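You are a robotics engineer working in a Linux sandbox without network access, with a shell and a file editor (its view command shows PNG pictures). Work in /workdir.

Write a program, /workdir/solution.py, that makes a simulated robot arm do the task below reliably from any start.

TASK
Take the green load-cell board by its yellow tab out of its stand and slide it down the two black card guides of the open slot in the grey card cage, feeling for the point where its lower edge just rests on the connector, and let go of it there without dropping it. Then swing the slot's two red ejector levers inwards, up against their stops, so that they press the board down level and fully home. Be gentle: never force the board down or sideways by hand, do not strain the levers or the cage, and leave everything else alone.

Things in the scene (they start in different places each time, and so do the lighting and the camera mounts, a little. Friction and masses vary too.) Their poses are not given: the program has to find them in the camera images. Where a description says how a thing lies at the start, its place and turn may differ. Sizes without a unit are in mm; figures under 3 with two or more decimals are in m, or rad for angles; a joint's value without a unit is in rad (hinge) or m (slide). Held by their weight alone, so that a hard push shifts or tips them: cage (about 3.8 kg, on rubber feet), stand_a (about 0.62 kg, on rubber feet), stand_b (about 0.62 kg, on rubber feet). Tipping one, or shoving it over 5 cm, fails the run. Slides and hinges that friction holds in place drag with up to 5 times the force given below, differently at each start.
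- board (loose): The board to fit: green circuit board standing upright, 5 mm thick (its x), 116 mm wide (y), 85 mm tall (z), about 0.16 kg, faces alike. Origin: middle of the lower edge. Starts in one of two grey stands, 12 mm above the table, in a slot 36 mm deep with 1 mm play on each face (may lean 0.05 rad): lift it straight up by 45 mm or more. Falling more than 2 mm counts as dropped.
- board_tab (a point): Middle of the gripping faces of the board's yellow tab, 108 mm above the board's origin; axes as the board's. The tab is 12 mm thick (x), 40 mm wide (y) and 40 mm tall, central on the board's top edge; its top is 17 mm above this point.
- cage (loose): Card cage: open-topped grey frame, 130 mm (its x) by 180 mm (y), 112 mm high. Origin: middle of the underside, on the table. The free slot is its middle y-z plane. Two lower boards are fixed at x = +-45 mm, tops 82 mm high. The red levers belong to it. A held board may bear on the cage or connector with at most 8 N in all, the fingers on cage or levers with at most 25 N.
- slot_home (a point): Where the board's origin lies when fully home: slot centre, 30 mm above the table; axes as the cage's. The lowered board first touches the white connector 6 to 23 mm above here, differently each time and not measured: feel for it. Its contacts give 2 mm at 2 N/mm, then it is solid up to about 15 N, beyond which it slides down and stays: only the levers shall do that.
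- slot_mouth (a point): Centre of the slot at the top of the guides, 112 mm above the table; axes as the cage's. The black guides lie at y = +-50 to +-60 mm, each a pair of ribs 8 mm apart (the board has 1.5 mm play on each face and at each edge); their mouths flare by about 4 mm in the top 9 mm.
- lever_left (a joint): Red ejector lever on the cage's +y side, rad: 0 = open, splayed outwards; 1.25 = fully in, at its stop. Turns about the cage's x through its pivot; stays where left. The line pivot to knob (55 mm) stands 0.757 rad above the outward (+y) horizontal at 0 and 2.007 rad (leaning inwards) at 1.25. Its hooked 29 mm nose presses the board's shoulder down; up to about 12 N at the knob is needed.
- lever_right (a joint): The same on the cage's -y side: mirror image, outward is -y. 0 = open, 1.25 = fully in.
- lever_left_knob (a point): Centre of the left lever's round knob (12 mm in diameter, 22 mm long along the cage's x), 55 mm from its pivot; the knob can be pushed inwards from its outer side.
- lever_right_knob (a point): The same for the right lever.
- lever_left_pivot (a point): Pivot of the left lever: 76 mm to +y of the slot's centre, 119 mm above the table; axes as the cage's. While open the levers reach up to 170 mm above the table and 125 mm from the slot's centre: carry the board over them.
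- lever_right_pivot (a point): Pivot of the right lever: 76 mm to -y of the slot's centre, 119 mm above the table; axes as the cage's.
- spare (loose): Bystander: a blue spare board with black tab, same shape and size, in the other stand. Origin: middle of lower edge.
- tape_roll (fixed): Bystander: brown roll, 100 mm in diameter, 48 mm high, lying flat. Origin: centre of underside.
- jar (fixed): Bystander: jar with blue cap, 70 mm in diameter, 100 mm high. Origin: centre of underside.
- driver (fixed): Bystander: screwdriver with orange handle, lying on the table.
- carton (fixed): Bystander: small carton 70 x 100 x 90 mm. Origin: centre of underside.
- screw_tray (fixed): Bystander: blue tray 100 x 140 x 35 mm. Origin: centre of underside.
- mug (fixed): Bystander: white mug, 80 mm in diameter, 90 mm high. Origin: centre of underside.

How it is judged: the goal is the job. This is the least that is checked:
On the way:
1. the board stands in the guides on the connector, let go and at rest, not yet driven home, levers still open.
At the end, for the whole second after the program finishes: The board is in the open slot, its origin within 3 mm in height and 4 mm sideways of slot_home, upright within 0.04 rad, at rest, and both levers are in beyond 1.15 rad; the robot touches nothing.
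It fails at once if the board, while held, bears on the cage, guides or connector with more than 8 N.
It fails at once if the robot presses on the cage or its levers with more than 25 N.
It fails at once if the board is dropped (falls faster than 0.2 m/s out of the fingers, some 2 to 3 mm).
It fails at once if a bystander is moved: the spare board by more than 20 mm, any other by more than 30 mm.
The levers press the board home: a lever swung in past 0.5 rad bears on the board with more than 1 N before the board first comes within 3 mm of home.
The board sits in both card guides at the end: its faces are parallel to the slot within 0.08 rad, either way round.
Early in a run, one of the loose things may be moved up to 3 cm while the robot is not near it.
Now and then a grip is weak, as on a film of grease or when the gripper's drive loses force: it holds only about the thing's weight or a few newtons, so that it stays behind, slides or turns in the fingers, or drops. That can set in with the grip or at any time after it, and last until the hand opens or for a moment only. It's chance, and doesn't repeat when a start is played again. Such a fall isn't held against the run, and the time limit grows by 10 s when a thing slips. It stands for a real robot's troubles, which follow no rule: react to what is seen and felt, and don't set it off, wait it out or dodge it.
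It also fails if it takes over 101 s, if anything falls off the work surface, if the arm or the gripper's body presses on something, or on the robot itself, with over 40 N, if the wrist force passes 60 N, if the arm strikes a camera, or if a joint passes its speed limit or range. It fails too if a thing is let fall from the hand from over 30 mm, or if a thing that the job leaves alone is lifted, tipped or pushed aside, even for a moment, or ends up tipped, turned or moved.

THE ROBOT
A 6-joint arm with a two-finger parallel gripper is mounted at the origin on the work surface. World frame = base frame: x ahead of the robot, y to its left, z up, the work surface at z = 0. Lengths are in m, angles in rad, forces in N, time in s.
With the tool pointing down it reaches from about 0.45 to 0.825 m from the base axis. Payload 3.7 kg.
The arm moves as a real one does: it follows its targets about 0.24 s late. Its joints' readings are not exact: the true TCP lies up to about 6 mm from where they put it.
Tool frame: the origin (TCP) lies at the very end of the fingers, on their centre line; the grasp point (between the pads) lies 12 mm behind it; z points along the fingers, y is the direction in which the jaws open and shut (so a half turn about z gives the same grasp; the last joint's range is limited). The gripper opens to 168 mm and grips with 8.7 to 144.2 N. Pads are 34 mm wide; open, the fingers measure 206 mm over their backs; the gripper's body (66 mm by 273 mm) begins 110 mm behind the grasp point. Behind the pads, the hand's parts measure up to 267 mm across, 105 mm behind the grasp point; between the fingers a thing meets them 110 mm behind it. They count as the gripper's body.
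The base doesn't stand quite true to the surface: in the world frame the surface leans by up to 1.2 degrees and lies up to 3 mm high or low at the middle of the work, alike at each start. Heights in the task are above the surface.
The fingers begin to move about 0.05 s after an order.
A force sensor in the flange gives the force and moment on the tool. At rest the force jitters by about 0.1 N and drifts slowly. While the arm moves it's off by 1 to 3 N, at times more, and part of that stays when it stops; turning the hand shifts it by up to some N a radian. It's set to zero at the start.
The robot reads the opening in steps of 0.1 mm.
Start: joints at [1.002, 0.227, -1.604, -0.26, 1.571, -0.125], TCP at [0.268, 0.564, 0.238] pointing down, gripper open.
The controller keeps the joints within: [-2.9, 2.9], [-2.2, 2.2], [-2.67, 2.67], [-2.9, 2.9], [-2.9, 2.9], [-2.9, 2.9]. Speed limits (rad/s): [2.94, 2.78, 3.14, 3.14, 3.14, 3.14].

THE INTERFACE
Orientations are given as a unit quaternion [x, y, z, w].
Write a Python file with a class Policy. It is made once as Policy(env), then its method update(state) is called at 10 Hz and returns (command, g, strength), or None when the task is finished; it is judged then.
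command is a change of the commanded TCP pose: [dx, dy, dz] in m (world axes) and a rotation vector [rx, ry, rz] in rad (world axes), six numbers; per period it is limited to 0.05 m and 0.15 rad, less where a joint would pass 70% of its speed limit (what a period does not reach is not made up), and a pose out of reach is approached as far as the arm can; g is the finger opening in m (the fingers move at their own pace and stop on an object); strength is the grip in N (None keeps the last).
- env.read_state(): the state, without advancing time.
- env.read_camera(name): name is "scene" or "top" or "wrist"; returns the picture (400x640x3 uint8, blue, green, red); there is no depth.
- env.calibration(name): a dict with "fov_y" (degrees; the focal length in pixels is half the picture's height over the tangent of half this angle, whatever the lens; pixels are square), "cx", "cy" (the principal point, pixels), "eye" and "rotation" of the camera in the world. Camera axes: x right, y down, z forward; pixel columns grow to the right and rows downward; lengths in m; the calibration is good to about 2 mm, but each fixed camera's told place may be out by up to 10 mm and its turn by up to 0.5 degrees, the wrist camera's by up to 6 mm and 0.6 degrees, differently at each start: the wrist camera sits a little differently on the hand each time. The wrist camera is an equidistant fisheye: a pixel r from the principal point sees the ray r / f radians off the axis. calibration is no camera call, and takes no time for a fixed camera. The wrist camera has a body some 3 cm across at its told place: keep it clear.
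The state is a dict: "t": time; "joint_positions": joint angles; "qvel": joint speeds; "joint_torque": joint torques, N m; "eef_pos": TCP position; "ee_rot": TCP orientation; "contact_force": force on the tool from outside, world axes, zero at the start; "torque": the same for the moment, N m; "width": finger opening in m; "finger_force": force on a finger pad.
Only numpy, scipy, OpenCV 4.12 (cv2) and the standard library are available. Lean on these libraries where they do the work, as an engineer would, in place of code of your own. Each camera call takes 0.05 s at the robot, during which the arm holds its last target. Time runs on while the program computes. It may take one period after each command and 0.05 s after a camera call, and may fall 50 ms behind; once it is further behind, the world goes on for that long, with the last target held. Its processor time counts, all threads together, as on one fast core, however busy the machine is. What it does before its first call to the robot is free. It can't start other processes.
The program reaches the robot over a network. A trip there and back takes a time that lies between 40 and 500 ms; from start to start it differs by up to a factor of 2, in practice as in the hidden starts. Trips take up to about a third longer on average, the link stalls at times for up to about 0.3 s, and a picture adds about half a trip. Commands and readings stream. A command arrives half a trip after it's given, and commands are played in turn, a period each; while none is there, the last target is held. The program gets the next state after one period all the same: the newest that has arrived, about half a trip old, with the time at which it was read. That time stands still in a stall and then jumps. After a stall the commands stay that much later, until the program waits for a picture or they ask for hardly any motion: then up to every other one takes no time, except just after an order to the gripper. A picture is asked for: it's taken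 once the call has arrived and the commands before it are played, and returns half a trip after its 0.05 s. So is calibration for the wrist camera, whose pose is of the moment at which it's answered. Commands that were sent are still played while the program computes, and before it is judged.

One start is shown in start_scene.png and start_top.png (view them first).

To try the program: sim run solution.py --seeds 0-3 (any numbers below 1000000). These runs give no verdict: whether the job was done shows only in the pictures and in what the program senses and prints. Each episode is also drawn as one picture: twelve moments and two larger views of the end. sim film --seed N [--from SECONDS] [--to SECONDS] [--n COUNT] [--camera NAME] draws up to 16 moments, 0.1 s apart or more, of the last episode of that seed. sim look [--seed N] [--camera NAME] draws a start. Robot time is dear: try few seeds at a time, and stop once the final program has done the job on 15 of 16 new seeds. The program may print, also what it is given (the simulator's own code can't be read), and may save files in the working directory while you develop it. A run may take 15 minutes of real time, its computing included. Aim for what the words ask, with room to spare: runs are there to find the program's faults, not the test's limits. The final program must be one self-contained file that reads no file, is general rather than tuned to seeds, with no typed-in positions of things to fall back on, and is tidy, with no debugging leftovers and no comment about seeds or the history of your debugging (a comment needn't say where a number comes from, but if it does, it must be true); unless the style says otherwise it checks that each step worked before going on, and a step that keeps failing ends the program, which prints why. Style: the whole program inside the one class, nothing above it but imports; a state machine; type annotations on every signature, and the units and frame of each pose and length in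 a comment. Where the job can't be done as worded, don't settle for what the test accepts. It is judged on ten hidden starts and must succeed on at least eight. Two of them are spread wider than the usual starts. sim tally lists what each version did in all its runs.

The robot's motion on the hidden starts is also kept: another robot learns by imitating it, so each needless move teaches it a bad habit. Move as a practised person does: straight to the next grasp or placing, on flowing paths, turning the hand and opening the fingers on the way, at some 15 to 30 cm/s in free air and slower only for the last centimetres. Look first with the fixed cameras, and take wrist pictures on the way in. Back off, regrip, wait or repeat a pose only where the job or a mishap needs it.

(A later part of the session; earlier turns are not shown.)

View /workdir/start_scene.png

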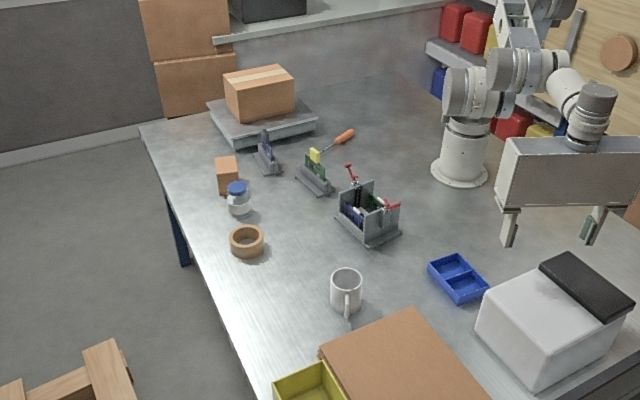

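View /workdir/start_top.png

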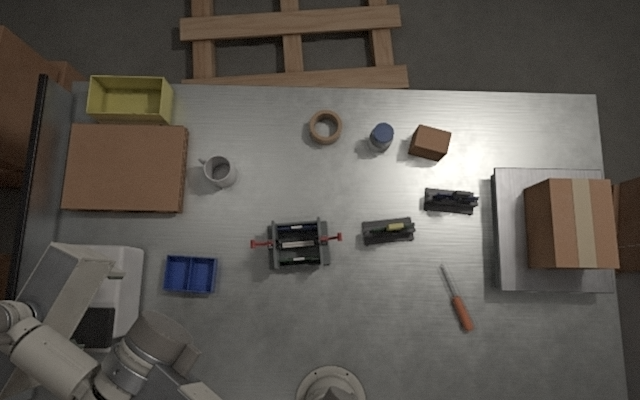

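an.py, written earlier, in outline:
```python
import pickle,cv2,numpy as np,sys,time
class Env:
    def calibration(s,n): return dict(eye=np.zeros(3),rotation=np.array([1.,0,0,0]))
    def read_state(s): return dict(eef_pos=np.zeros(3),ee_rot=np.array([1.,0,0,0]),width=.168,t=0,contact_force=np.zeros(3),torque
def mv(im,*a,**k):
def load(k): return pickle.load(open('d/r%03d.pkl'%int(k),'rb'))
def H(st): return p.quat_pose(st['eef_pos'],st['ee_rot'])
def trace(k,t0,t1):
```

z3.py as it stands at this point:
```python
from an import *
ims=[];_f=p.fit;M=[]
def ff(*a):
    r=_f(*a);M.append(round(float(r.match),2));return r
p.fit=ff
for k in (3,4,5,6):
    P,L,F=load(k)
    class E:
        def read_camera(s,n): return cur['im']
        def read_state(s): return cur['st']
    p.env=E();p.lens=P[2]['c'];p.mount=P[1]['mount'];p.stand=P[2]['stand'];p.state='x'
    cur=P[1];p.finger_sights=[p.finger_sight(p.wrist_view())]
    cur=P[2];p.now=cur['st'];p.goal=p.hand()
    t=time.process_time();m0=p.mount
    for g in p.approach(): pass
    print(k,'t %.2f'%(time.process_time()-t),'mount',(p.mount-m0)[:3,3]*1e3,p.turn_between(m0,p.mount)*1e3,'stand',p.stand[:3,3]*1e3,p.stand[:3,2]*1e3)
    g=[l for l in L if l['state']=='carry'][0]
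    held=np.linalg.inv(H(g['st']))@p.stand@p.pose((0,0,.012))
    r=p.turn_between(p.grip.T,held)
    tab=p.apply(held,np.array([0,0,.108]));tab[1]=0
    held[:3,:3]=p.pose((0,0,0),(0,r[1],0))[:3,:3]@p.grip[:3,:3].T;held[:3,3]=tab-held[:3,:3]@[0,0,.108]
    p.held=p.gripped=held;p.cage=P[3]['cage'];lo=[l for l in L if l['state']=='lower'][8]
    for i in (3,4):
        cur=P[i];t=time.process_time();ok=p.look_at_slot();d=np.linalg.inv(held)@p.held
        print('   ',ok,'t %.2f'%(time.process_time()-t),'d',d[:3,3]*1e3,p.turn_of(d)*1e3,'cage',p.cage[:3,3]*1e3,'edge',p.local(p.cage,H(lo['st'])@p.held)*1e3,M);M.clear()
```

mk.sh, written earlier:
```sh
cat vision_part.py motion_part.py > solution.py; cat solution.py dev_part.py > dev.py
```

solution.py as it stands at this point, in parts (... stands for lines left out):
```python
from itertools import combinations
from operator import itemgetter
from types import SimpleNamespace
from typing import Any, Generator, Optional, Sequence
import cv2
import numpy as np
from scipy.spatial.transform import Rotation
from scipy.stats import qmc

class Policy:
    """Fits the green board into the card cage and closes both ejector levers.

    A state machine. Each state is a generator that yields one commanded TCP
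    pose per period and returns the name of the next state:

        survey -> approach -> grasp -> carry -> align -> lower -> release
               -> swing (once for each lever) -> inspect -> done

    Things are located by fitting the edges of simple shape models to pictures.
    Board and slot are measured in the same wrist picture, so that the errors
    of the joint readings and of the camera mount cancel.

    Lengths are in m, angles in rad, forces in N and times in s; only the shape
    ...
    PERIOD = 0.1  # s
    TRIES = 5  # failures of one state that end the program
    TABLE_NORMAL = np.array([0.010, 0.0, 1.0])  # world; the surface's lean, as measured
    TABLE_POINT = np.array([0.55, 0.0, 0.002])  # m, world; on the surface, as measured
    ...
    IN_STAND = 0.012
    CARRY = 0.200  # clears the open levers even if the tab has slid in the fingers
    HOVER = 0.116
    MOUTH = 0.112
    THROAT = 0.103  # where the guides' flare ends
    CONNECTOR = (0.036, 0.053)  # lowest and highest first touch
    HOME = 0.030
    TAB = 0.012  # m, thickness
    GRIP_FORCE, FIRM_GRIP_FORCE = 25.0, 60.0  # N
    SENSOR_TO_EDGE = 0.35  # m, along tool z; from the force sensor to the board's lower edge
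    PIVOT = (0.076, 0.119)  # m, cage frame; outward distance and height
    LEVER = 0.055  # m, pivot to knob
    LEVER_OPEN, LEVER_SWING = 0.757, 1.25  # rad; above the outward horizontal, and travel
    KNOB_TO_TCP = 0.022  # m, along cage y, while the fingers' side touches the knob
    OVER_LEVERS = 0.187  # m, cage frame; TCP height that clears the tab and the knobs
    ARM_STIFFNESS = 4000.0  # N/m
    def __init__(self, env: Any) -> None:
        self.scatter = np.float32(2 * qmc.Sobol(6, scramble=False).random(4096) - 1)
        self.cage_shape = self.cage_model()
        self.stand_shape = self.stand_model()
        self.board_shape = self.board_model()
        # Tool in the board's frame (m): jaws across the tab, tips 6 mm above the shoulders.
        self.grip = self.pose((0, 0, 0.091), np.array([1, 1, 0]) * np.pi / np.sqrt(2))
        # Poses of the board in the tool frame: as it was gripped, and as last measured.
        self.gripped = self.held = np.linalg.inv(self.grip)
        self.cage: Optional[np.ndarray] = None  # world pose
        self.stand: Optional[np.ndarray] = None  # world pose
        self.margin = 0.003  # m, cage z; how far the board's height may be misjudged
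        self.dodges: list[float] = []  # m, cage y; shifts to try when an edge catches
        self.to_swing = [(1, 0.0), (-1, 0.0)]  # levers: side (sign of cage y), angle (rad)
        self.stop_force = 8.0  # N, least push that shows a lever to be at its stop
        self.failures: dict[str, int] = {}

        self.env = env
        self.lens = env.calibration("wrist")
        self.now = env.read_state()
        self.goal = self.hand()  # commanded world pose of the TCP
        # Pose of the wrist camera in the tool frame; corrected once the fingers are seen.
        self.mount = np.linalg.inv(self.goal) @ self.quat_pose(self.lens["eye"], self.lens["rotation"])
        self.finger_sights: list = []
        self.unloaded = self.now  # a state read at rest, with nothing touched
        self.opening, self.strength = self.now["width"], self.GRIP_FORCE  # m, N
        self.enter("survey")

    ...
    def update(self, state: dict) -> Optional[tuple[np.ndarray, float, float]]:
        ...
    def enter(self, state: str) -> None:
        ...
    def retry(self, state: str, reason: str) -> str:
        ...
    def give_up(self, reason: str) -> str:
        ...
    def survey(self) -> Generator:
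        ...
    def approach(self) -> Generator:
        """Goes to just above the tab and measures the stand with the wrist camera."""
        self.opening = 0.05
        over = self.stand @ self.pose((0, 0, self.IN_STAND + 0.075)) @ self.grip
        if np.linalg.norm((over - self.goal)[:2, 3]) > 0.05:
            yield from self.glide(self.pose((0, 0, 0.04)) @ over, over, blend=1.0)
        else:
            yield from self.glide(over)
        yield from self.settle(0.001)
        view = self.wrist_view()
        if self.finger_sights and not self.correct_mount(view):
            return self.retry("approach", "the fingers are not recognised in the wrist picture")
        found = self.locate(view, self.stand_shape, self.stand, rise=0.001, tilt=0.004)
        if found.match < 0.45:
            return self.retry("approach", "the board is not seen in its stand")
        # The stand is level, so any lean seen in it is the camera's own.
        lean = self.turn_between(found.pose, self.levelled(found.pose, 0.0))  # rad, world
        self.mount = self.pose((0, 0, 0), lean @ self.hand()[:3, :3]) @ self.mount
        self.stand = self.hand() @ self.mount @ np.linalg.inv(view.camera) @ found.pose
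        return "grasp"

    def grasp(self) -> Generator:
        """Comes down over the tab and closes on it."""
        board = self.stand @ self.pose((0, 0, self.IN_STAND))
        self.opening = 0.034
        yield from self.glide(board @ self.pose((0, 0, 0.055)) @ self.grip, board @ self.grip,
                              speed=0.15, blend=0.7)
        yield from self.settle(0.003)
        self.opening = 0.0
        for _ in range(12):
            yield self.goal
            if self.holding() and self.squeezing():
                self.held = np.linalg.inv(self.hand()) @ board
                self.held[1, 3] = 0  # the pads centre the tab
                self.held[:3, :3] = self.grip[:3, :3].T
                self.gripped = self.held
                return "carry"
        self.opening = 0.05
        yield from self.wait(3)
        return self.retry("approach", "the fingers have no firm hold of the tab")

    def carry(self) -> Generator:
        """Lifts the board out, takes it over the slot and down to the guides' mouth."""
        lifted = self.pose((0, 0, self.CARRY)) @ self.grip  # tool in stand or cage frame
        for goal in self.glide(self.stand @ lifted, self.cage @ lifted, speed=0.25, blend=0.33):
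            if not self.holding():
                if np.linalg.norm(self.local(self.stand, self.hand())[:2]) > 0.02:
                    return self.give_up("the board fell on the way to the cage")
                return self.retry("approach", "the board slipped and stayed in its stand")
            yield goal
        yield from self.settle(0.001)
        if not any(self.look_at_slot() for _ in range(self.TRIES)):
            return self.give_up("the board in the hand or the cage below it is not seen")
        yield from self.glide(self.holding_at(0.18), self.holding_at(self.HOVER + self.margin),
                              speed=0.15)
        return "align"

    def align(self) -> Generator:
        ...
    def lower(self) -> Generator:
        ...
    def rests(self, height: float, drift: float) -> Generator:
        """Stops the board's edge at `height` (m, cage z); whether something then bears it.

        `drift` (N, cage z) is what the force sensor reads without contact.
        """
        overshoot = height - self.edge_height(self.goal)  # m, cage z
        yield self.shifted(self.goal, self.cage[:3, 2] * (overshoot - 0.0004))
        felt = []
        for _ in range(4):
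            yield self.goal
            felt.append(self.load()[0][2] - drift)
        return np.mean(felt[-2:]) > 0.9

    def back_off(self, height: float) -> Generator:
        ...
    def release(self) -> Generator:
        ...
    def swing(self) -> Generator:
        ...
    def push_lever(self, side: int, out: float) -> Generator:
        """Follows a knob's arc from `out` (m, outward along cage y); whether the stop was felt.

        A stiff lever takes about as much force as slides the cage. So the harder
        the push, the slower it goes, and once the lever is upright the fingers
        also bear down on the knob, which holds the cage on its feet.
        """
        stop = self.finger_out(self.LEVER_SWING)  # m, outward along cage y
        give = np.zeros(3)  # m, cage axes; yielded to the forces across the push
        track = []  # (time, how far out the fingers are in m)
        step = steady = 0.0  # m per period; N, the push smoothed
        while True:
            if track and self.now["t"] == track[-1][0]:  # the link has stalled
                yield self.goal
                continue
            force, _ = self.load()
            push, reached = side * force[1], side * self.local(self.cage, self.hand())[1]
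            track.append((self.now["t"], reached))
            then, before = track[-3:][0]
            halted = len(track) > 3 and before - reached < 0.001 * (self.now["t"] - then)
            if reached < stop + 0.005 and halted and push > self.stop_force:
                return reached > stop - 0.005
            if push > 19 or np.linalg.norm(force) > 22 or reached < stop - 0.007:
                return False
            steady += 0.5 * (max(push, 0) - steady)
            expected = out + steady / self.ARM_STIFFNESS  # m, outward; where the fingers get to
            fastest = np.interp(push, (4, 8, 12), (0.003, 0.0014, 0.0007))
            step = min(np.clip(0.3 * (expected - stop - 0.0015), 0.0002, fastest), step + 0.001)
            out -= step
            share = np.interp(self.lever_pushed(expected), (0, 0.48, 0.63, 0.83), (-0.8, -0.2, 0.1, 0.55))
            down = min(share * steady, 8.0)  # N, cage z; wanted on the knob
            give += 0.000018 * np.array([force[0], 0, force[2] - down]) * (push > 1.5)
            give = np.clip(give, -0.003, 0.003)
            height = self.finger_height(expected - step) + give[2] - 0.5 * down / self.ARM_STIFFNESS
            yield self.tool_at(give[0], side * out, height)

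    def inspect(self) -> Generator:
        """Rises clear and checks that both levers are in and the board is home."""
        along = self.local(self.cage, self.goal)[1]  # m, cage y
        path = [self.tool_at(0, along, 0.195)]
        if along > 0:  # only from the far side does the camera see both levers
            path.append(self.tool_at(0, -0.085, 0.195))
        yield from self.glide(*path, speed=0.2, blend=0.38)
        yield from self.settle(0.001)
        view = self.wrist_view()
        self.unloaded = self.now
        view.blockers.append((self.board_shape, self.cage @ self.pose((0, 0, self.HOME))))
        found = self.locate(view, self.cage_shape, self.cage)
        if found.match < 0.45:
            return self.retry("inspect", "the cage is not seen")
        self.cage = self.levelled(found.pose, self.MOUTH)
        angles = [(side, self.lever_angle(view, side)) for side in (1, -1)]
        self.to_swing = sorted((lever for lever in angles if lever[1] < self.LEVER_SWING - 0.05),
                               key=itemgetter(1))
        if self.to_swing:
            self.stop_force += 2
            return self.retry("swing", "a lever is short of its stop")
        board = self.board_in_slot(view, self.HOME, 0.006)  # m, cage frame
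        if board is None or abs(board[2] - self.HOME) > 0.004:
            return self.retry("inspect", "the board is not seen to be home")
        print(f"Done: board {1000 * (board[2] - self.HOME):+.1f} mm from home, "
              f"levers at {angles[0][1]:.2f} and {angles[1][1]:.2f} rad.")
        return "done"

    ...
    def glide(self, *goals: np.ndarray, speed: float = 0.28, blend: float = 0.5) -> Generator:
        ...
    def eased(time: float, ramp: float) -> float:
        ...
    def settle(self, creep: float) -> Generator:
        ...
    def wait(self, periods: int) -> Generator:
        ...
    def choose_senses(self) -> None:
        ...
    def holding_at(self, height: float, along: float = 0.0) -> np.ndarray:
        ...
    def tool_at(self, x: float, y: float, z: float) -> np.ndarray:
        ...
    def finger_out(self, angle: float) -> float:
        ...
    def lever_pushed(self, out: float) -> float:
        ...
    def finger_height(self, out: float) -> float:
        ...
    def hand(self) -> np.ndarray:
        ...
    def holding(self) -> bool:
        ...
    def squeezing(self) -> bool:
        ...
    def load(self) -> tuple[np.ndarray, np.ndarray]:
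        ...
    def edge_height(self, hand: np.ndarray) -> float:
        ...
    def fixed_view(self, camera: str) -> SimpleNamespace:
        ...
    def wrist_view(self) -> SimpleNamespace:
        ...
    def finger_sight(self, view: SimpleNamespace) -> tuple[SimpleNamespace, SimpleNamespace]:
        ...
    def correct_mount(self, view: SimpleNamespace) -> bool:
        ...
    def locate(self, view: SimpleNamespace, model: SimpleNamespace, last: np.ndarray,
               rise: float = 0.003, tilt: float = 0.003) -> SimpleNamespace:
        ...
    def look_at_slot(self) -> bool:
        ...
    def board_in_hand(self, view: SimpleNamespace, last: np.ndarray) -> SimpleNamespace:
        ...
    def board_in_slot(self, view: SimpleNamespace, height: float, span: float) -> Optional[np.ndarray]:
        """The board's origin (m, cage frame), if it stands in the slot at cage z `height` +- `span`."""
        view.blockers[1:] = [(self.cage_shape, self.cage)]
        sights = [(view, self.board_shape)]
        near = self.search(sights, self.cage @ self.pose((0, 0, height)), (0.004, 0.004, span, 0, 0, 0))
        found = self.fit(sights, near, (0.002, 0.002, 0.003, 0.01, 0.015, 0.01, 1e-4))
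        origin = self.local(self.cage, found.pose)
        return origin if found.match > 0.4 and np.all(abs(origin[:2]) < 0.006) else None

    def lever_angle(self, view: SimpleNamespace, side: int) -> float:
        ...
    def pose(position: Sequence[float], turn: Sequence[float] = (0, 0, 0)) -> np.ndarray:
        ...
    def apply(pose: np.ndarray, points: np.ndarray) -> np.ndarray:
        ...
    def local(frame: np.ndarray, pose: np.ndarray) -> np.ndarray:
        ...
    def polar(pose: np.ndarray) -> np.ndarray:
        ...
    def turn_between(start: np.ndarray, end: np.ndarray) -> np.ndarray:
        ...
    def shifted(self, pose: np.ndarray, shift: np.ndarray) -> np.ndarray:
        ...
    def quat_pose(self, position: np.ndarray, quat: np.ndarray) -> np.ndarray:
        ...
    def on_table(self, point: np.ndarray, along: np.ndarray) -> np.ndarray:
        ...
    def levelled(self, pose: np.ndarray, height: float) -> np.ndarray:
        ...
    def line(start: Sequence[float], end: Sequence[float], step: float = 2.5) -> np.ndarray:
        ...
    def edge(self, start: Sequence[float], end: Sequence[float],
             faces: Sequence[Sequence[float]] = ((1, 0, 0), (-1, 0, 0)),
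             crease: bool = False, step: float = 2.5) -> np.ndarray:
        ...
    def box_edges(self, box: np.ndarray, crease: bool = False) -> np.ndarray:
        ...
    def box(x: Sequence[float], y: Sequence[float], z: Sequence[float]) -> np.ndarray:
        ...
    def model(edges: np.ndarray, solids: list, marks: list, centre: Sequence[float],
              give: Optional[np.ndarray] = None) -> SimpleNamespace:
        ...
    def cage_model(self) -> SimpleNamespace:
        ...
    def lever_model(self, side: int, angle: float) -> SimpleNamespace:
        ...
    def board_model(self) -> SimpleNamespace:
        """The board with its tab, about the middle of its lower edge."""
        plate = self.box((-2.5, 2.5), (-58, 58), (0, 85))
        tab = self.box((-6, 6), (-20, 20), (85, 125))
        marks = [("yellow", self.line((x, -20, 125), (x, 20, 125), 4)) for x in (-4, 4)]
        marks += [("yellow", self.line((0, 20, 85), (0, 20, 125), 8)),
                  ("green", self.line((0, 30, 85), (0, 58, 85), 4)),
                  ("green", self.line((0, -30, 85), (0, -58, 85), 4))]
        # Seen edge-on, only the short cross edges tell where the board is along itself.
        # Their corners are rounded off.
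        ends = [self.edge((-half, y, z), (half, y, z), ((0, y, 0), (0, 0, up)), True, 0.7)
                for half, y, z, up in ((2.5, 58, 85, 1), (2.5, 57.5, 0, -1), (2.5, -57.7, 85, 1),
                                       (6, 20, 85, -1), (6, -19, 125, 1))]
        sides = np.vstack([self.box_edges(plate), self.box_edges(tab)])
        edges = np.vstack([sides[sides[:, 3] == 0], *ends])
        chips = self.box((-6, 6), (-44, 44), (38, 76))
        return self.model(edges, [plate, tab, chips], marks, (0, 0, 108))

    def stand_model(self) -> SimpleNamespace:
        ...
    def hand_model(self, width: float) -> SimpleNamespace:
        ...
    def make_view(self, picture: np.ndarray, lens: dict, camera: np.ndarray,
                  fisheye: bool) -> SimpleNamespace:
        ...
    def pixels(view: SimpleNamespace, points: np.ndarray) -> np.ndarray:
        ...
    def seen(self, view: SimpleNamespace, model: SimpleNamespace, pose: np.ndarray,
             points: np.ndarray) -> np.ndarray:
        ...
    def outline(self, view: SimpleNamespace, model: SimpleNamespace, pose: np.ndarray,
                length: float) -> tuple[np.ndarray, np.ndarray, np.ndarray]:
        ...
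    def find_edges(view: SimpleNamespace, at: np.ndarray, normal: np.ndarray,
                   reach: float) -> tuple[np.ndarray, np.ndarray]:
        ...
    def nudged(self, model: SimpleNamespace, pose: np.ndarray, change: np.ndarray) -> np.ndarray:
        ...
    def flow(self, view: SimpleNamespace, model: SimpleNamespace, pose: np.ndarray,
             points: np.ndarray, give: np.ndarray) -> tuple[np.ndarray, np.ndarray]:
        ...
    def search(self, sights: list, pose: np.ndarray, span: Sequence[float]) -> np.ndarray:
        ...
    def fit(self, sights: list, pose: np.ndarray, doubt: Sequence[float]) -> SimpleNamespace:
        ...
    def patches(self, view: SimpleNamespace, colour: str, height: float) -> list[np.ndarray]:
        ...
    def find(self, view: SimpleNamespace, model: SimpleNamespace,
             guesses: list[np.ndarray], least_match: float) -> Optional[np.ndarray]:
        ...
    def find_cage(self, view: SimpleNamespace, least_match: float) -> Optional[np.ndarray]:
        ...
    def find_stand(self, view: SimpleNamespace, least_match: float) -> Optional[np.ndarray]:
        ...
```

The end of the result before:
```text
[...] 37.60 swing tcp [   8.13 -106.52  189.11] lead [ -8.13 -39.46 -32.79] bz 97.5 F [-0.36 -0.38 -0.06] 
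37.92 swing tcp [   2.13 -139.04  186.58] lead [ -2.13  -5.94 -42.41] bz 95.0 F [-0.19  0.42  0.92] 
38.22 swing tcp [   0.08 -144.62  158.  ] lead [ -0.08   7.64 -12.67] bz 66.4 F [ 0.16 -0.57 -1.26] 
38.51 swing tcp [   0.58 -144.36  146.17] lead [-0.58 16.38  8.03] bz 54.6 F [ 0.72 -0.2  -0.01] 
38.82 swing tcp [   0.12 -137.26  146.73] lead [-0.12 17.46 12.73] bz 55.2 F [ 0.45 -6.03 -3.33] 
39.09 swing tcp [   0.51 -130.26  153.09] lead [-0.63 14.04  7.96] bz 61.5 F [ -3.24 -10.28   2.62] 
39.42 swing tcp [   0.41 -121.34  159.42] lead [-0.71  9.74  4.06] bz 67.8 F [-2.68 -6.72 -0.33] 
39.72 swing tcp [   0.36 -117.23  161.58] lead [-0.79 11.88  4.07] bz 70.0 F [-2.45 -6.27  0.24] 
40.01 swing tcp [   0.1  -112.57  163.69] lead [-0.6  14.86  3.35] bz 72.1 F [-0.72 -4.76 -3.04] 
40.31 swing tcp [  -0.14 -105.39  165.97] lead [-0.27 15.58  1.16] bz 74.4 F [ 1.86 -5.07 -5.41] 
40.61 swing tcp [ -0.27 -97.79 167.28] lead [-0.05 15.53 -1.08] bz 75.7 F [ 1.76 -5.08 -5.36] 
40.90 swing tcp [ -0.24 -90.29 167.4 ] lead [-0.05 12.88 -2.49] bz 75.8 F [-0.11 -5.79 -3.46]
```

```bash
cd /workdir && export OMP_NUM_THREADS=1 OPENBLAS_NUM_THREADS=1; for k in 10 9 8 7; do python3 - $k <<'E'
from an import *
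P,L,F=load(sys.argv[1]);lo=[l for l in L if l['state'] in('lower','release')]
z=np.array([p.local(l['cage'],H(l['st'])@l['held'])[2]*1e3 for l in lo]);f=np.array([(l['st']['contact_force']-l['unl']['contact_force'])[2] for l in lo]);t=np.array([(l['st']['torque']-l['unl']['torque'])@l['cage'][:3,0] for l in lo])
m=z<58
print(' '.join('%.1f'%a for a in f[m]));print('  Tx',' '.join('%.0f'%(100*a) for a in t[m][-18:]), 'ff',lo[-6]['st']['finger_force'])
E
done; sim tally | tail -3
```

```text
0.1 0.2 0.5 -0.1 -0.2 -0.3 -0.2 -0.2 -0.3 -0.1 -0.3 -0.4 -0.1 0.0 0.2 0.2 0.2 -0.1 0.3 0.1 0.4 0.5 0.5 0.3 0.2 0.7 0.3 0.4 0.6 0.1 0.4 0.1 0.5 0.3 0.2 -0.0 0.1 0.2 0.2 0.3 0.2 0.3 0.2 0.3 0.2 0.6 -0.1 0.1 0.0 -0.1 -0.3 -0.4 -0.2 -0.5 -0.5 -0.2 -0.0 -0.1 -0.3 -0.4 0.2 0.1 -0.1 0.5 0.2 0.3 0.7 0.6 0.8 1.3 1.4 1.6 1.6 1.6 1.8 1.5 1.1
  Tx 0 -0 1 0 0 0 0 2 2 2 1 1 0 1 2 5 6 3 ff 24.992047548294067
0.7 0.4 0.7 1.1 0.8 0.8 1.0 1.1 1.0 1.1 1.3 0.7 0.8 0.8 0.8 0.7 0.6 0.5 0.9 0.7 0.8 1.3 1.9 2.2 2.6 3.0 3.8 4.3 4.3 4.4 2.4
  Tx 2 3 1 3 4 2 2 2 -1 -3 -6 -10 -12 -16 -10 23 22 9 ff 24.979243576526642
-0.2 0.3 -0.1 0.0 0.5 -0.1 0.2 0.2 -0.0 0.2 -0.1 -0.1 -0.1 0.3 -0.2 -0.2 -0.7 -0.3 -0.3 -0.3 -0.1 -0.0 -0.2 -0.1 -0.3 -0.4 -0.2 -0.4 -0.4 -0.3 -0.5 -0.7 -0.9 -0.4 -0.5 -0.5 -0.2 -0.3 -0.4 -0.2 -0.1 0.7 1.2 1.4 2.0 2.5 2.7 2.7 2.6 1.9
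  Tx 2 4 3 2 1 1 1 1 1 -1 -0 -2 -1 -0 -1 -0 -2 -2 ff 24.991488754749298
0.5 0.5 0.5 0.2 0.5 0.5 0.3 0.5 0.5 0.1 0.3 0.2 0.2 0.3 0.2 0.3 0.3 0.4 0.0 0.2 0.5 0.1 0.5 0.3 0.1 0.6 0.7 0.7 0.2 0.2 0.2 0.8 0.4 0.5 0.8 1.4 1.8 2.6 2.7 2.8 3.1 3.3 3.1 2.3
  Tx -1 1 0 -0 1 -0 1 -0 0 0 -0 -1 -2 -1 -2 -10 -10 -14 ff 24.955742955207825
version 7, dev.py: 4 runs, on seeds 0,2-4; peak wrist force 20 N, highest fall 0 mm, largest shift of a thing to be left alone 2 mm
version 8, dev.py: 4 runs, on seeds 3,5-7; peak wrist force 19 N, highest fall 0 mm, largest shift of a thing to be left alone 2 mm
The program as it stands hasn't run.
```

```bash
cd /workdir && export OMP_NUM_THREADS=1 OPENBLAS_NUM_THREADS=1; f(){ python3 an.py $1 $2 $3 | awk "NR%$4==0" | sed 's/bz.*F/F/;s/T \[.*//' | cut -c1-130; echo; }; f 9 41.3 43 1; f 7 36 37.9 1; f 10 41.6 43.5 1
```

```text
41.32 swing tcp [ -0.34 -80.53 165.98] lead [ 0.1   5.14 -1.98] F [ 0.93 -6.27 -1.54] 
41.41 swing tcp [ -0.32 -79.05 165.63] lead [ 0.09  3.86 -1.77] F [ 0.56 -5.92 -1.35] 
41.52 swing tcp [ -0.32 -77.73 165.25] lead [ 0.09  2.75 -1.53] F [ 0.45 -6.72 -1.08] 
41.61 swing tcp [ -0.27 -76.96 165.02] lead [ 0.04  2.18 -1.42] F [-0.26 -7.7  -0.33] 
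41.72 swing tcp [ -0.23 -76.32 164.78] lead [-0.01  1.74 -1.31] F [-0.83 -7.58  0.21] 
41.82 swing tcp [ -0.21 -75.85 164.61] lead [-0.06  1.47 -1.25] F [-1.18 -7.89  1.2 ] 
41.92 swing tcp [ -0.17 -75.41 164.44] lead [-0.13  1.23 -1.18] F [-1.65 -7.9   1.78] 
42.01 swing tcp [ -0.11 -75.18 164.31] lead [-0.23  1.19 -1.13] F [-2.36 -9.7   3.32] 
42.12 swing tcp [ -0.02 -75.02 164.26] lead [-0.38  1.23 -1.15] F [ -3.33 -11.     4.81] 
42.20 swing tcp [  0.05 -74.96 164.22] lead [-0.53  1.38 -1.17] F [ -4.51 -12.14   5.63] 
42.31 swing tcp [  0.11 -74.88 164.16] lead [-0.59 -1.   -1.11] F [ -5.12 -13.16   6.96] 
42.42 swing tcp [  0.18 -74.79 164.13] lead [-0.66 -4.09 -1.08] F [ -5.57 -14.11   8.24] 
42.50 swing tcp [  0.22 -74.75 164.1 ] lead [-0.7  -6.13 -1.05] F [ -6.1  -14.67   8.59] 
42.62 inspec tcp [  0.24 -74.58 164.06] lead [-0.7  -6.18  0.62] F [ -6.58 -15.19   9.19] 
42.72 inspec tcp [  0.29 -74.66 164.11] lead [-0.62 -6.1   8.76] F [ -6.46 -12.31   8.09] 
42.81 inspec tcp [  0.03 -74.98 164.05] lead [-0.17 -5.78 21.13] F [-3.23 -5.29  4.01] 
42.91 inspec tcp [ -0.38 -75.77 164.21] lead [ 0.35 -4.99 29.15] F [ 0.33  0.72 -0.52] 

36.08 swing tcp [ -0.93 -76.47 164.28] lead [-0.61  2.91 -2.31] F [ -0.44 -11.73  -3.78] 
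36.18 swing tcp [ -0.93 -76.35 164.26] lead [-0.62  2.98 -2.35] F [ -0.6  -11.69  -3.81] 
36.30 swing tcp [ -0.93 -76.22 164.23] lead [-0.62  3.05 -2.38] F [ -0.57 -12.21  -3.68] 
36.40 swing tcp [ -0.92 -76.1  164.22] lead [-0.65  3.13 -2.42] F [ -0.76 -12.75  -3.9 ] 
36.48 swing tcp [ -0.95 -75.98 164.15] lead [-0.64  3.21 -2.41] F [ -0.82 -12.63  -3.76] 
36.60 swing tcp [ -0.95 -75.77 164.15] lead [-0.64  3.21 -2.47] F [ -0.48 -12.88  -4.22] 
36.70 swing tcp [ -0.96 -75.64 164.1 ] lead [-0.64  3.28 -2.48] F [ -0.43 -12.77  -4.3 ] 
36.80 swing tcp [ -0.97 -75.5  164.07] lead [-0.63  3.33 -2.51] F [ -0.14 -13.28  -4.29] 
36.90 swing tcp [ -0.99 -75.37 164.01] lead [-0.62  3.4  -2.51] F [ -0.43 -13.66  -4.4 ] 
36.99 swing tcp [ -0.99 -75.26 163.98] lead [-0.61  3.49 -2.54] F [  0.1  -13.95  -4.4 ] 
37.10 swing tcp [ -0.99 -75.15 163.99] lead [-0.62  3.58 -2.61] F [  0.24 -13.95  -4.47] 
37.20 swing tcp [ -0.99 -75.07 163.96] lead [-0.62 -1.   -2.58] F [  0.37 -14.12  -4.45] 
37.30 swing tcp [ -0.99 -75.03 163.96] lead [-0.62 -4.04 -2.58] F [  0.15 -14.74  -3.91] 
37.39 swing tcp [ -0.98 -75.   163.96] lead [-0.62 -6.07 -2.57] F [  0.29 -15.15  -3.75] 
37.50 inspec tcp [ -0.95 -74.78 163.89] lead [-0.57 -5.99 -0.78] F [  0.06 -12.44  -2.68] 
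37.60 inspec tcp [ -0.89 -75.13 163.71] lead [-0.22 -5.63  8.  ] F [-1.03 -6.52 -1.58] 
37.69 inspec tcp [ -0.7  -75.53 163.59] lead [ 0.21 -5.23 21.09] F [-0.42 -0.64 -0.  ] 
37.79 inspec tcp [ -0.72 -77.23 163.38] lead [ 0.64 -3.53 29.9 ] F [-0.19 -0.51  0.25] 
37.90 inspec tcp [ -1.59 -78.52 163.7 ] lead [ 1.59 -2.24 31.3 ] F [-0.12 -0.13 -1.56] 

41.62 swing tcp [  0.02 -77.24 165.24] lead [-0.27  3.79 -1.33] F [ -1.14 -10.18   4.59] 
41.71 swing tcp [  0.05 -77.04 165.18] lead [-0.31  3.78 -1.35] F [ -0.97 -10.12   4.64] 
41.81 swing tcp [  0.04 -76.81 165.08] lead [-0.32  3.76 -1.32] F [ -0.92 -10.26   4.84] 
41.91 swing tcp [  0.07 -76.61 165.04] lead [-0.38  3.75 -1.35] F [ -1.5  -10.44   4.77] 
42.02 swing tcp [  0.08 -76.43 164.97] lead [-0.41  3.78 -1.37] F [ -1.61 -10.8    4.58] 
42.11 swing tcp [  0.07 -76.25 164.91] lead [-0.42  3.8  -1.43] F [ -0.6  -10.88   2.69] 
42.22 swing tcp [  0.05 -76.05 164.75] lead [-0.4   3.79 -1.38] F [ -0.5  -11.1    2.93] 
42.31 swing tcp [  0.06 -75.89 164.71] lead [-0.43  3.84 -1.47] F [ -0.8  -11.88   3.02] 
42.42 swing tcp [  0.1  -75.76 164.71] lead [-0.49  3.91 -1.58] F [ -1.19 -12.25   3.09] 
42.51 swing tcp [  0.12 -75.59 164.66] lead [-0.52  3.94 -1.67] F [ -0.76 -12.21   2.23] 
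42.62 swing tcp [  0.09 -75.39 164.52] lead [-0.52  3.93 -1.67] F [ -1.16 -12.12   2.63] 
42.72 swing tcp [  0.19 -75.32 164.51] lead [-0.64  4.06 -1.79] F [ -1.64 -12.81   3.13] 
42.81 swing tcp [  0.22 -75.28 164.47] lead [-0.67 -1.   -1.74] F [ -2.13 -13.13   3.67] 
42.90 swing tcp [  0.29 -75.25 164.46] lead [-0.75 -4.03 -1.74] F [ -2.9  -13.84   4.39] 
43.01 swing tcp [  0.35 -75.18 164.43] lead [-0.81 -6.1  -1.71] F [ -3.65 -14.46   5.22] 
43.11 inspec tcp [  0.42 -74.65 164.41] lead [-0.85 -6.12 -0.03] F [ -4.08 -14.66   5.51] 
43.21 inspec tcp [  0.41 -74.87 164.24] lead [-0.72 -5.89  8.4 ] F [-3.92 -9.05  7.32] 
43.32 inspec tcp [  0.17 -75.35 163.71] lead [-0.31 -5.41 21.37] F [ 0.13 -1.17  0.27] 
43.36 inspec tcp [ -0.1  -75.69 163.41] lead [ 0.08 -5.07 29.94] F [-0.65  0.46 -0.44] 
43.36 inspec tcp [ -0.1  -75.69 163.41] lead [ 0.1  -5.07 31.59] F [-0.65  0.46 -0.44]
```

```bash
cd /workdir && export OMP_NUM_THREADS=1 OPENBLAS_NUM_THREADS=1; python3 - <<'E'
s=open('solution.py').read()
def rep(a,b,n=1):
    global s
    assert s.count(a)==n,(a,s.count(a));s=s.replace(a,b)
rep('''((0, y, 0), (0, 0, up)), True, 0.7)
                for half, y, z, up in ((2.5, 58, 85, 1), (2.5, 57.5, 0, -1), (2.5, -57.7, 85, 1),
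                                       (6, 20, 85, -1), (6, -19, 125, 1))]''','''((0, y, 0), (0, 0, up)), z == 85, 0.7)
                for half, y, z, up in ((2.5, 58, 85, 1), (2.5, 57.5, 0, -1), (2.5, -57.7, 85, 1),
                                       (6, 20, 85, -1), (6, 20, 125, 1), (6, -19.3, 125, 1))]''')
rep("np.mean(felt[-2:]) > 0.9","np.mean(felt[-2:]) > 1.8")
rep("expected - stop - 0.0015","expected - stop - 0.0022")
rep("found = self.fit(sights, near, (0.002, 0.002, 0.003, 0.01, 0.015, 0.01, 1e-4))","found = self.fit(sights, near, (0.002, 0.002, 0.003, 0.005, 0.005, 0.005, 1e-4))")
open('solution.py','w').write(s)
E
cat > z6.py <<'E'
from an import *
for k in sys.argv[1:]:
    P,L,F=load(k)
    for i,q in enumerate(P):
        if q['state']!='inspect': continue
        fs=[f for f in F if f['pic']==i];c=max([f for f in fs if f['name']=='cage_shape'],key=lambda f:f['match'])
        p.cage=p.levelled(c['pose'],.112)
        v=p.make_view(q['im'],q['c'],c['camera'],True);v.blockers=[(p.hand_model(q['st']['width']),H(q['st'])),(p.board_shape,p.cage@p.pose((0,0,.03)))]
        a=[p.lever_angle(v,s) for s in(1,-1)];b=p.board_in_slot(v,.03,.006)
        print(k,np.array(a),b*1e3 if b is not None else None,end=' | ')
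    print()
E
python3 z6.py 3 4 6 7 8 9 10; python3 z3.py | cut -c1-140
```

View /workdir/pics/film_16_5.png

```text
3 [1.26 1.26] [-2.39  1.1  34.19] | 
4 [1.25 1.26] [-0.37 -1.4  34.77] | 
6 [1.24 1.27] [-0.84  0.13 31.8 ] | 
7 [1.23 1.25] [-1.49 -0.18 32.32] | 7 [1.23 1.25] [-1.51 -0.4  32.87] | 7 [1.23 1.25] [-1.9  -0.38 33.24] | 7 [1.23 1.25] [-2.01 -0.2  32.81] | 7 [1.23 1.25] [-1.88 -0.17 32.34] | 
8 [1.25 1.26] [-0.17 -0.17 28.61] | 8 [1.25 1.27] [-0.93 -0.07 30.88] | 8 [1.25 1.26] [-0.07 -0.01 29.86] | 8 [1.25 1.26] [-0.5  -0.15 30.43] | 8 [1.25 1.27] [-0.65 -0.09 30.44] | 
9 [1.26 1.26] [-1.34 -0.78 33.74] | 9 [1.26 1.26] [-1.18 -0.9  33.95] | 9 [1.26 1.26] [-1.14 -0.79 33.79] | 9 [1.25 1.26] [-1.11 -0.83 33.56] | 9 [1.25 1.26] [-1.14 -0.75 33.71] | 
10 [1.25 1.26] [-0.32 -0.81 32.15] | 10 [1.25 1.25] [-0.19 -0.66 31.91] | 10 [1.25 1.26] [-0.26 -0.77 32.2 ] | 10 [1.25 1.25] [ 0.06 -0.8  32.05] | 10 [1.25 1.26] [ 0.08 -0.44 32.27] | 
3 t 0.47 mount [ 2.02 -2.    0.6 ] [-4.09  8.09  1.66] stand [ 489.31 -100.91    1.57] [ 10.    -0.   999.95]
    True t 0.39 d [-0.26  0.13  0.4 ] [ 0.03 -0.75 -0.59] cage [491.66 205.95   1.97] edge [ -0.01   1.78 118.46] [0.71, 0.3, 0.71, 0.24, 0.
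    True t 0.28 d [-0.36  0.22  0.78] [-0.42 -1.3  -0.66] cage [491.93 206.11   3.16] edge [ -0.31   1.63 117.65] [0.81, 0.71, 0.72]
4 t 0.46 mount [ 3.85 -1.19 -1.65] [ 1.08  3.46 -4.55] stand [ 482.37 -313.3     2.87] [ 10.     0.   999.95]
    True t 0.39 d [-0.16  0.88 -0.92] [-0.23 -2.63 -0.27] cage [527.62 240.05   2.48] edge [ -0.61   0.28 116.  ] [0.8, 0.55, 0.69, 0.37, 0.
    True t 0.20 d [-0.33  0.86 -1.11] [-0.42 -1.55  0.08] cage [527.46 240.16   2.03] edge [ -0.61   0.2  116.25] [0.89, 0.81]
5 t 0.50 mount [-1.24  0.09  1.27] [-1.65  6.27  3.31] stand [ 570.71 -251.01    1.36] [ 10.    -0.   999.95]
    True t 0.36 d [-0.33  0.79 -0.37] [-1.01  1.1   0.38] cage [574.59  69.49   1.34] edge [  0.68  -1.11 120.62] [0.85, 0.65, 0.65, 0.25, 0
    True t 0.19 d [-0.41  1.01  0.5 ] [-1.78  0.7   0.2 ] cage [575.11  70.03   3.13] edge [  0.07  -1.4  119.69] [0.9, 0.87]
6 t 0.46 mount [-3.09  0.7  -6.31] [-1.3 11.9  9.2] stand [ 612.33 -134.6     0.65] [ 10.     0.   999.95]
    True t 0.36 d [0.37 0.33 1.29] [ 0.45  0.03 -1.4 ] cage [563.93 111.36   2.16] edge [  0.46   0.15 115.65] [0.84, 0.37, 0.82, 0.21, 0.89
    True t 0.16 d [0.18 0.17 0.5 ] [ 0.33 -0.49 -0.49] cage [564.13 111.13   1.6 ] edge [  0.02   0.16 115.41] [0.87, 0.84]
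```

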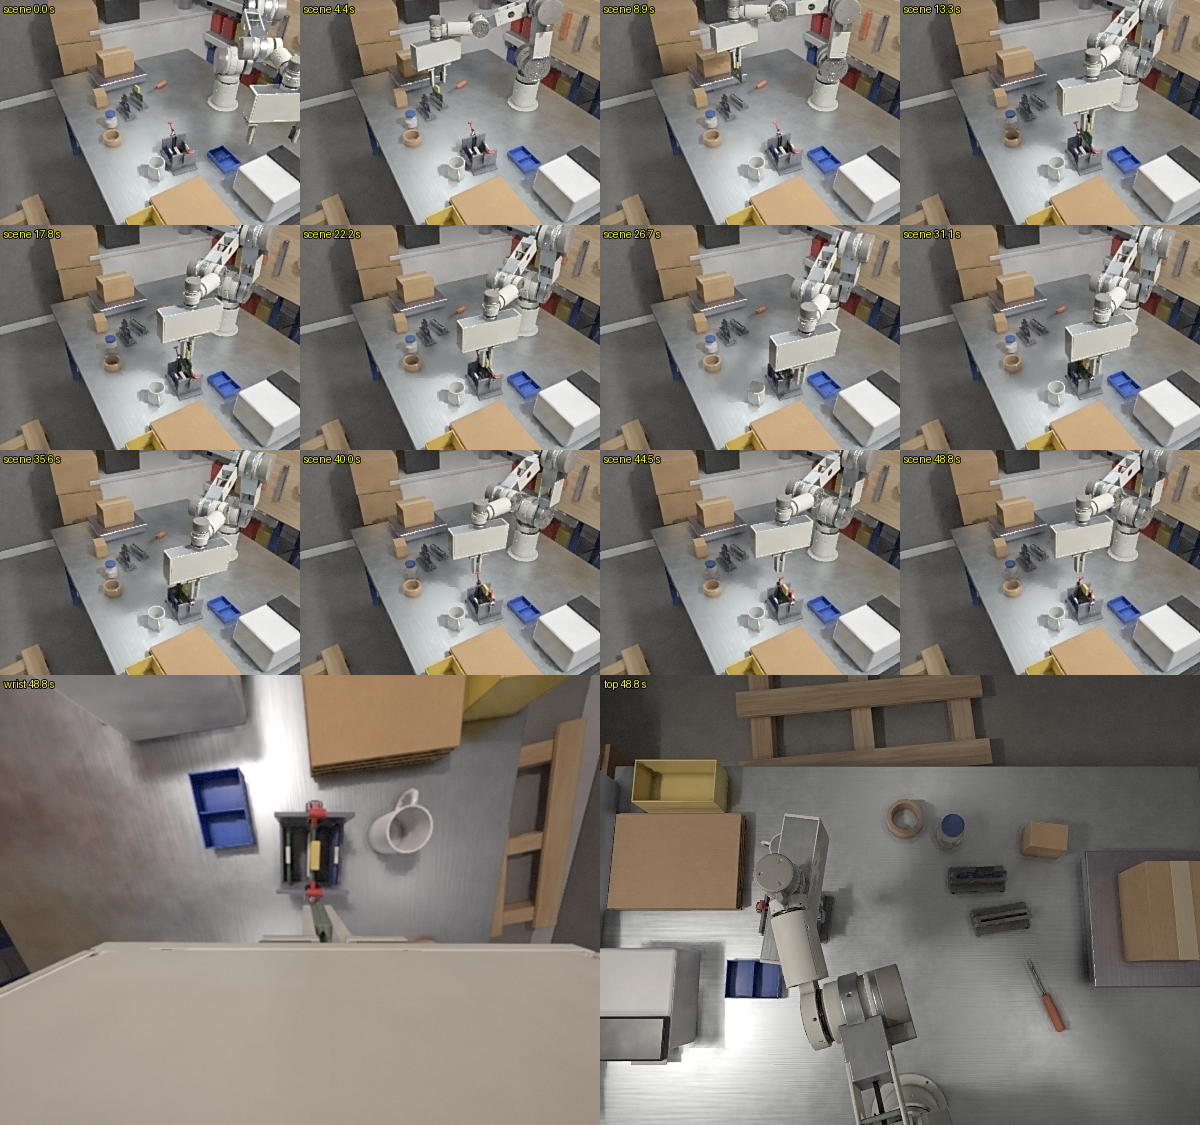

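```bash
cd /workdir && export OMP_NUM_THREADS=1 OPENBLAS_NUM_THREADS=1; cat > z7.py <<'E'
from an import *
G=[pickle.load(open(f'd/g{i}.pkl','rb')) for i in (0,1)]
R=[]
for s in range(2,42):
    c=G[0]['top_c'];im=cv2.imread(f'd/lk/t{s}.png')
    v=p.make_view(im,c,p.quat_pose((c['eye']+G[1]['top_c']['eye'])/2,c['rotation']),False)
    a,b=p.find_cage(v,.45),p.find_stand(v,.45)
    r=[np.hypot(*(a@p.pose((0,y,0)))[:2,3]) for y in(-.147,.147)]
    R.append((s,*a[:2,3],np.arctan(a[1,0]/a[0,0]),min(r),max(r),*b[:2,3],np.arctan(b[1,0]/b[0,0]),np.hypot(*b[:2,3]),np.linalg.norm((a-b)[:2,3])))
R=np.array(R);print(R.min(0),R.max(0),sep='\n');print(R[np.argsort(R[:,4])[:5]]);print(R[np.argsort(R[:,10])[:3]])
Q=[]
for k in range(1,11):
    P,L,F=load(k)
    Q+=[(np.hypot(*l['st']['eef_pos'][:2]),l['st']['eef_pos'][2],*l['st']['joint_positions'],k) for l in L]
    ff=[l['st']['finger_force'] for l in L if l['state'] in('carry','align','lower')];print(k,'ff min %.1f'%min(ff[3:]),end='; ')
Q=np.array(Q);print();print(Q.min(0),Q.max(0),Q[np.argsort(Q[:,0])[[0,30,100,300,900]]],sep='\n')
E
python3 z7.py
```

```text
[ 2.    0.42 -0.   -0.27  0.43  0.48  0.42 -0.33 -0.62  0.44  0.22]
[41.    0.64  0.31  0.29  0.64  0.72  0.72 -0.06  0.64  0.72  0.55]
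[[24.    0.42  0.22  0.01  0.43  0.56  0.54 -0.2  -0.62  0.58  0.43]
 [33.    0.46  0.23 -0.16  0.44  0.61  0.49 -0.31 -0.39  0.58  0.54]
 [25.    0.46  0.17 -0.05  0.45  0.56  0.52 -0.21 -0.14  0.56  0.38]
 [12.    0.48  0.14 -0.2   0.45  0.58  0.62 -0.17  0.16  0.65  0.34]
 [27.    0.47  0.17 -0.11  0.45  0.58  0.62 -0.25 -0.57  0.67  0.45]]
[[ 7.    0.57  0.08 -0.18  0.54  0.64  0.59 -0.13  0.18  0.6   0.22]
 [34.    0.51  0.1   0.11  0.53  0.55  0.43 -0.1   0.3   0.44  0.22]
 [14.    0.44  0.07  0.22  0.46  0.48  0.55 -0.13  0.27  0.56  0.23]]
1 ff min 15.0; 2 ff min 24.9; 3 ff min 24.9; 4 ff min 24.9; 5 ff min 25.0; 6 ff min 25.0; 7 ff min 24.9; 8 ff min 25.0; 9 ff min 25.0; 10 ff min 25.0; 
[ 0.45  0.1  -0.71 -0.22 -2.3  -0.77  1.55 -2.36  1.  ]
[ 0.7   0.29  1.    0.53 -1.34 -0.06  1.59 -0.13 10.  ]
[[ 0.45  0.16 -0.03 -0.18 -2.29 -0.53  1.57 -1.3   3.  ]
 [ 0.46  0.19  0.01 -0.19 -2.18 -0.39  1.58 -1.27  2.  ]
 [ 0.47  0.19  0.03 -0.18 -2.15 -0.39  1.58 -1.25  2.  ]
 [ 0.48  0.2   0.09 -0.15 -2.13 -0.4   1.57 -1.18  2.  ]
 [ 0.54  0.17 -0.12  0.06 -2.02 -0.5   1.56 -1.43  6.  ]]
```

```bash
cd /workdir && export OMP_NUM_THREADS=1 OPENBLAS_NUM_THREADS=1; python3 - <<'E'
s=open('solution.py').read()
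def rep(a,b,n=1):
    global s
    assert s.count(a)==n,(a,s.count(a));s=s.replace(a,b)
def between(a,b,new):
    global s
    i=s.index(a);j=s.index(b,i);s=s[:i]+new+s[j:]
rep("(6, -19.3, 125, 1)","(6, -19.5, 125, 1)")
between('    def grasp(self)','    def carry(self)','''    def descend(self) -> Generator:
        """Brings the open fingers down on either side of the tab."""
        board = self.stand @ self.pose((0, 0, self.IN_STAND))  # world
        self.opening = 0.034
        yield from self.glide(board @ self.pose((0, 0, 0.055)) @ self.grip, board @ self.grip,
                              speed=0.15, blend=0.7)
        yield from self.settle(0.003)
        return "grasp"

    def grasp(self) -> Generator:
        """Closes on the tab and checks the hold."""
        self.opening = 0.0
        for _ in range(15):
            yield self.goal
            if self.holding() and self.squeezing():
                board = self.local(self.hand(), self.stand @ self.pose((0, 0, self.IN_STAND)))
                self.gripped = self.held = np.linalg.inv(self.grip)
                self.held[[0, 2], 3] = board[[0, 2]]  # m, tool frame; in y the pads centre it
                return "carry"
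        on_tab = self.holding()
        self.opening = 0.034
        yield from self.wait(6)
        return self.retry("grasp" if on_tab else "approach", "the fingers have no firm hold of the tab")

''')
rep('''np.linalg.inv(view.camera) @ found.pose
        return "grasp"''','''np.linalg.inv(view.camera) @ found.pose
        return "descend"''')
rep('''survey -> approach -> grasp -> carry -> align -> lower -> release
               -> swing (once for each lever) -> inspect -> done''','''survey -> approach -> descend -> grasp -> carry -> align -> lower
               -> release -> swing (once for each lever) -> inspect -> done''')
between('''        board = self.board_in_slot(view, self.HOME, 0.006)''','''        return "done"''','''        board = self.board_in_slot(view, self.HOME, 0.006)  # m, cage frame
        if board is None or board[2] > self.HOME + 0.007:
            return self.retry("inspect", "the board is not seen under the levers")
        print(f"Done: the levers are in at {angles[0][1]:.2f} and {angles[1][1]:.2f} rad, "
              "with the board under them.")
''')
open('solution.py','w').write(s)
E
sh mk.sh
cat dev.py - > fa.py <<'E'

B2=Policy
class Policy(B2):
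    def __init__(s,env):
        s.missed=False;s.off=np.array([.0025,.0035,0]);super().__init__(env)
    def carry(s):
        g=super().carry();z=s.hand()[2,3]
        while True:
            if not s.missed:
                s.opening=0.0142
                if s.goal[2,3]>z+.09: s.missed=True;s.opening=0.
            try: yield next(g)
            except StopIteration as e: return e.value
    def holding_at(s,height,along=0.):
        return s.cage@s.pose(s.off)@np.linalg.inv(s.cage)@super().holding_at(height,along)
E
cat dev.py - > fb.py <<'E'

B2=Policy
class Policy(B2):
    def __init__(s,env):
        super().__init__(env);s.dodges=[-.007]
    def descend(s):
        for g in super().descend():
            if not hasattr(s,'g0'): s.g0=1;s.E=s.pose((0,0,.014))@s.stand@s.pose((0,0,.12),(.09,0,0))@s.pose((0,0,-.12))@np.linalg.inv(s.stand);s.true=s.stand;break
        s.stand=s.E@s.stand
        yield from super().descend()
        return 'grasp'
    def grasp(s):
        r=yield from super().grasp();s.stand=s.true
        print('true held',(np.linalg.inv(s.hand())@s.stand@s.pose((0,0,.012)))[:3,3]*1e3)
        yield from s.glide(s.pose((0,0,.06))@s.goal,speed=.15)
        return r
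E
sim run fa.py --seeds 8; sim run fb.py --seeds 9
```

```text
seed 8: ran (85.77 s, 1.12 s of it while the program computed)
  peaks (forces smoothed over 0.04 s; joint_speed as a share of its limit): {'wrist_N': 12.24, 'joint_speed': 0.25}
  printed:
    In 'carry': the board slipped and stayed in its stand; going on from 'approach'.
    In 'lower': the board met something above the connector; going on from 'align'.
    In 'lower': the board met something above the connector; going on from 'align'.
    In 'lower': the board met something above the connector; going on from 'align'.
    In 'lower': the board met something above the connector; going on from 'align'.
    Stopped in 'lower': the board met something above the connector, 5 times over.
    /workdir/d/r011.pkl  survey@0.1 approach@0.7 descend@5.4 grasp@6.7 carry@7.1 approach@8.1 descend@9.5 grasp@10.8 carry@11.3 align@17.0 lower@18.5 align@26.9 lower@28.7 align@33.2 lower@34.9 align@50.1 lower@52.4 align@56.9 lower@60.1 stopped@84.3
seed 8 drawn, picture: /workdir/pics/film_17_8.png
1 run
seed 9: ran (56.72 s, 0.4 s of it while the program computed)
  peaks (forces smoothed over 0.04 s; joint_speed as a share of its limit): {'wrist_N': 13.28, 'joint_speed': 0.2}
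  printed:
    true held [-11.32939404  -0.49707895 105.54972746]
    The board has slid in the fingers; allowing for it.
    In 'lower': the board met something above the connector; going on from 'align'.
    Done: the levers are in at 1.26 and 1.25 rad, with the board under them.
    /workdir/d/r012.pkl  survey@0.1 approach@0.5 descend@4.8 grasp@6.1 carry@7.3 align@12.1 lower@15.5 align@20.2 lower@23.0 release@37.9 swing@38.5 swing@45.2 inspect@54.2 done@55.3
seed 9 drawn, picture: /workdir/pics/film_18_9.png
1 run
```

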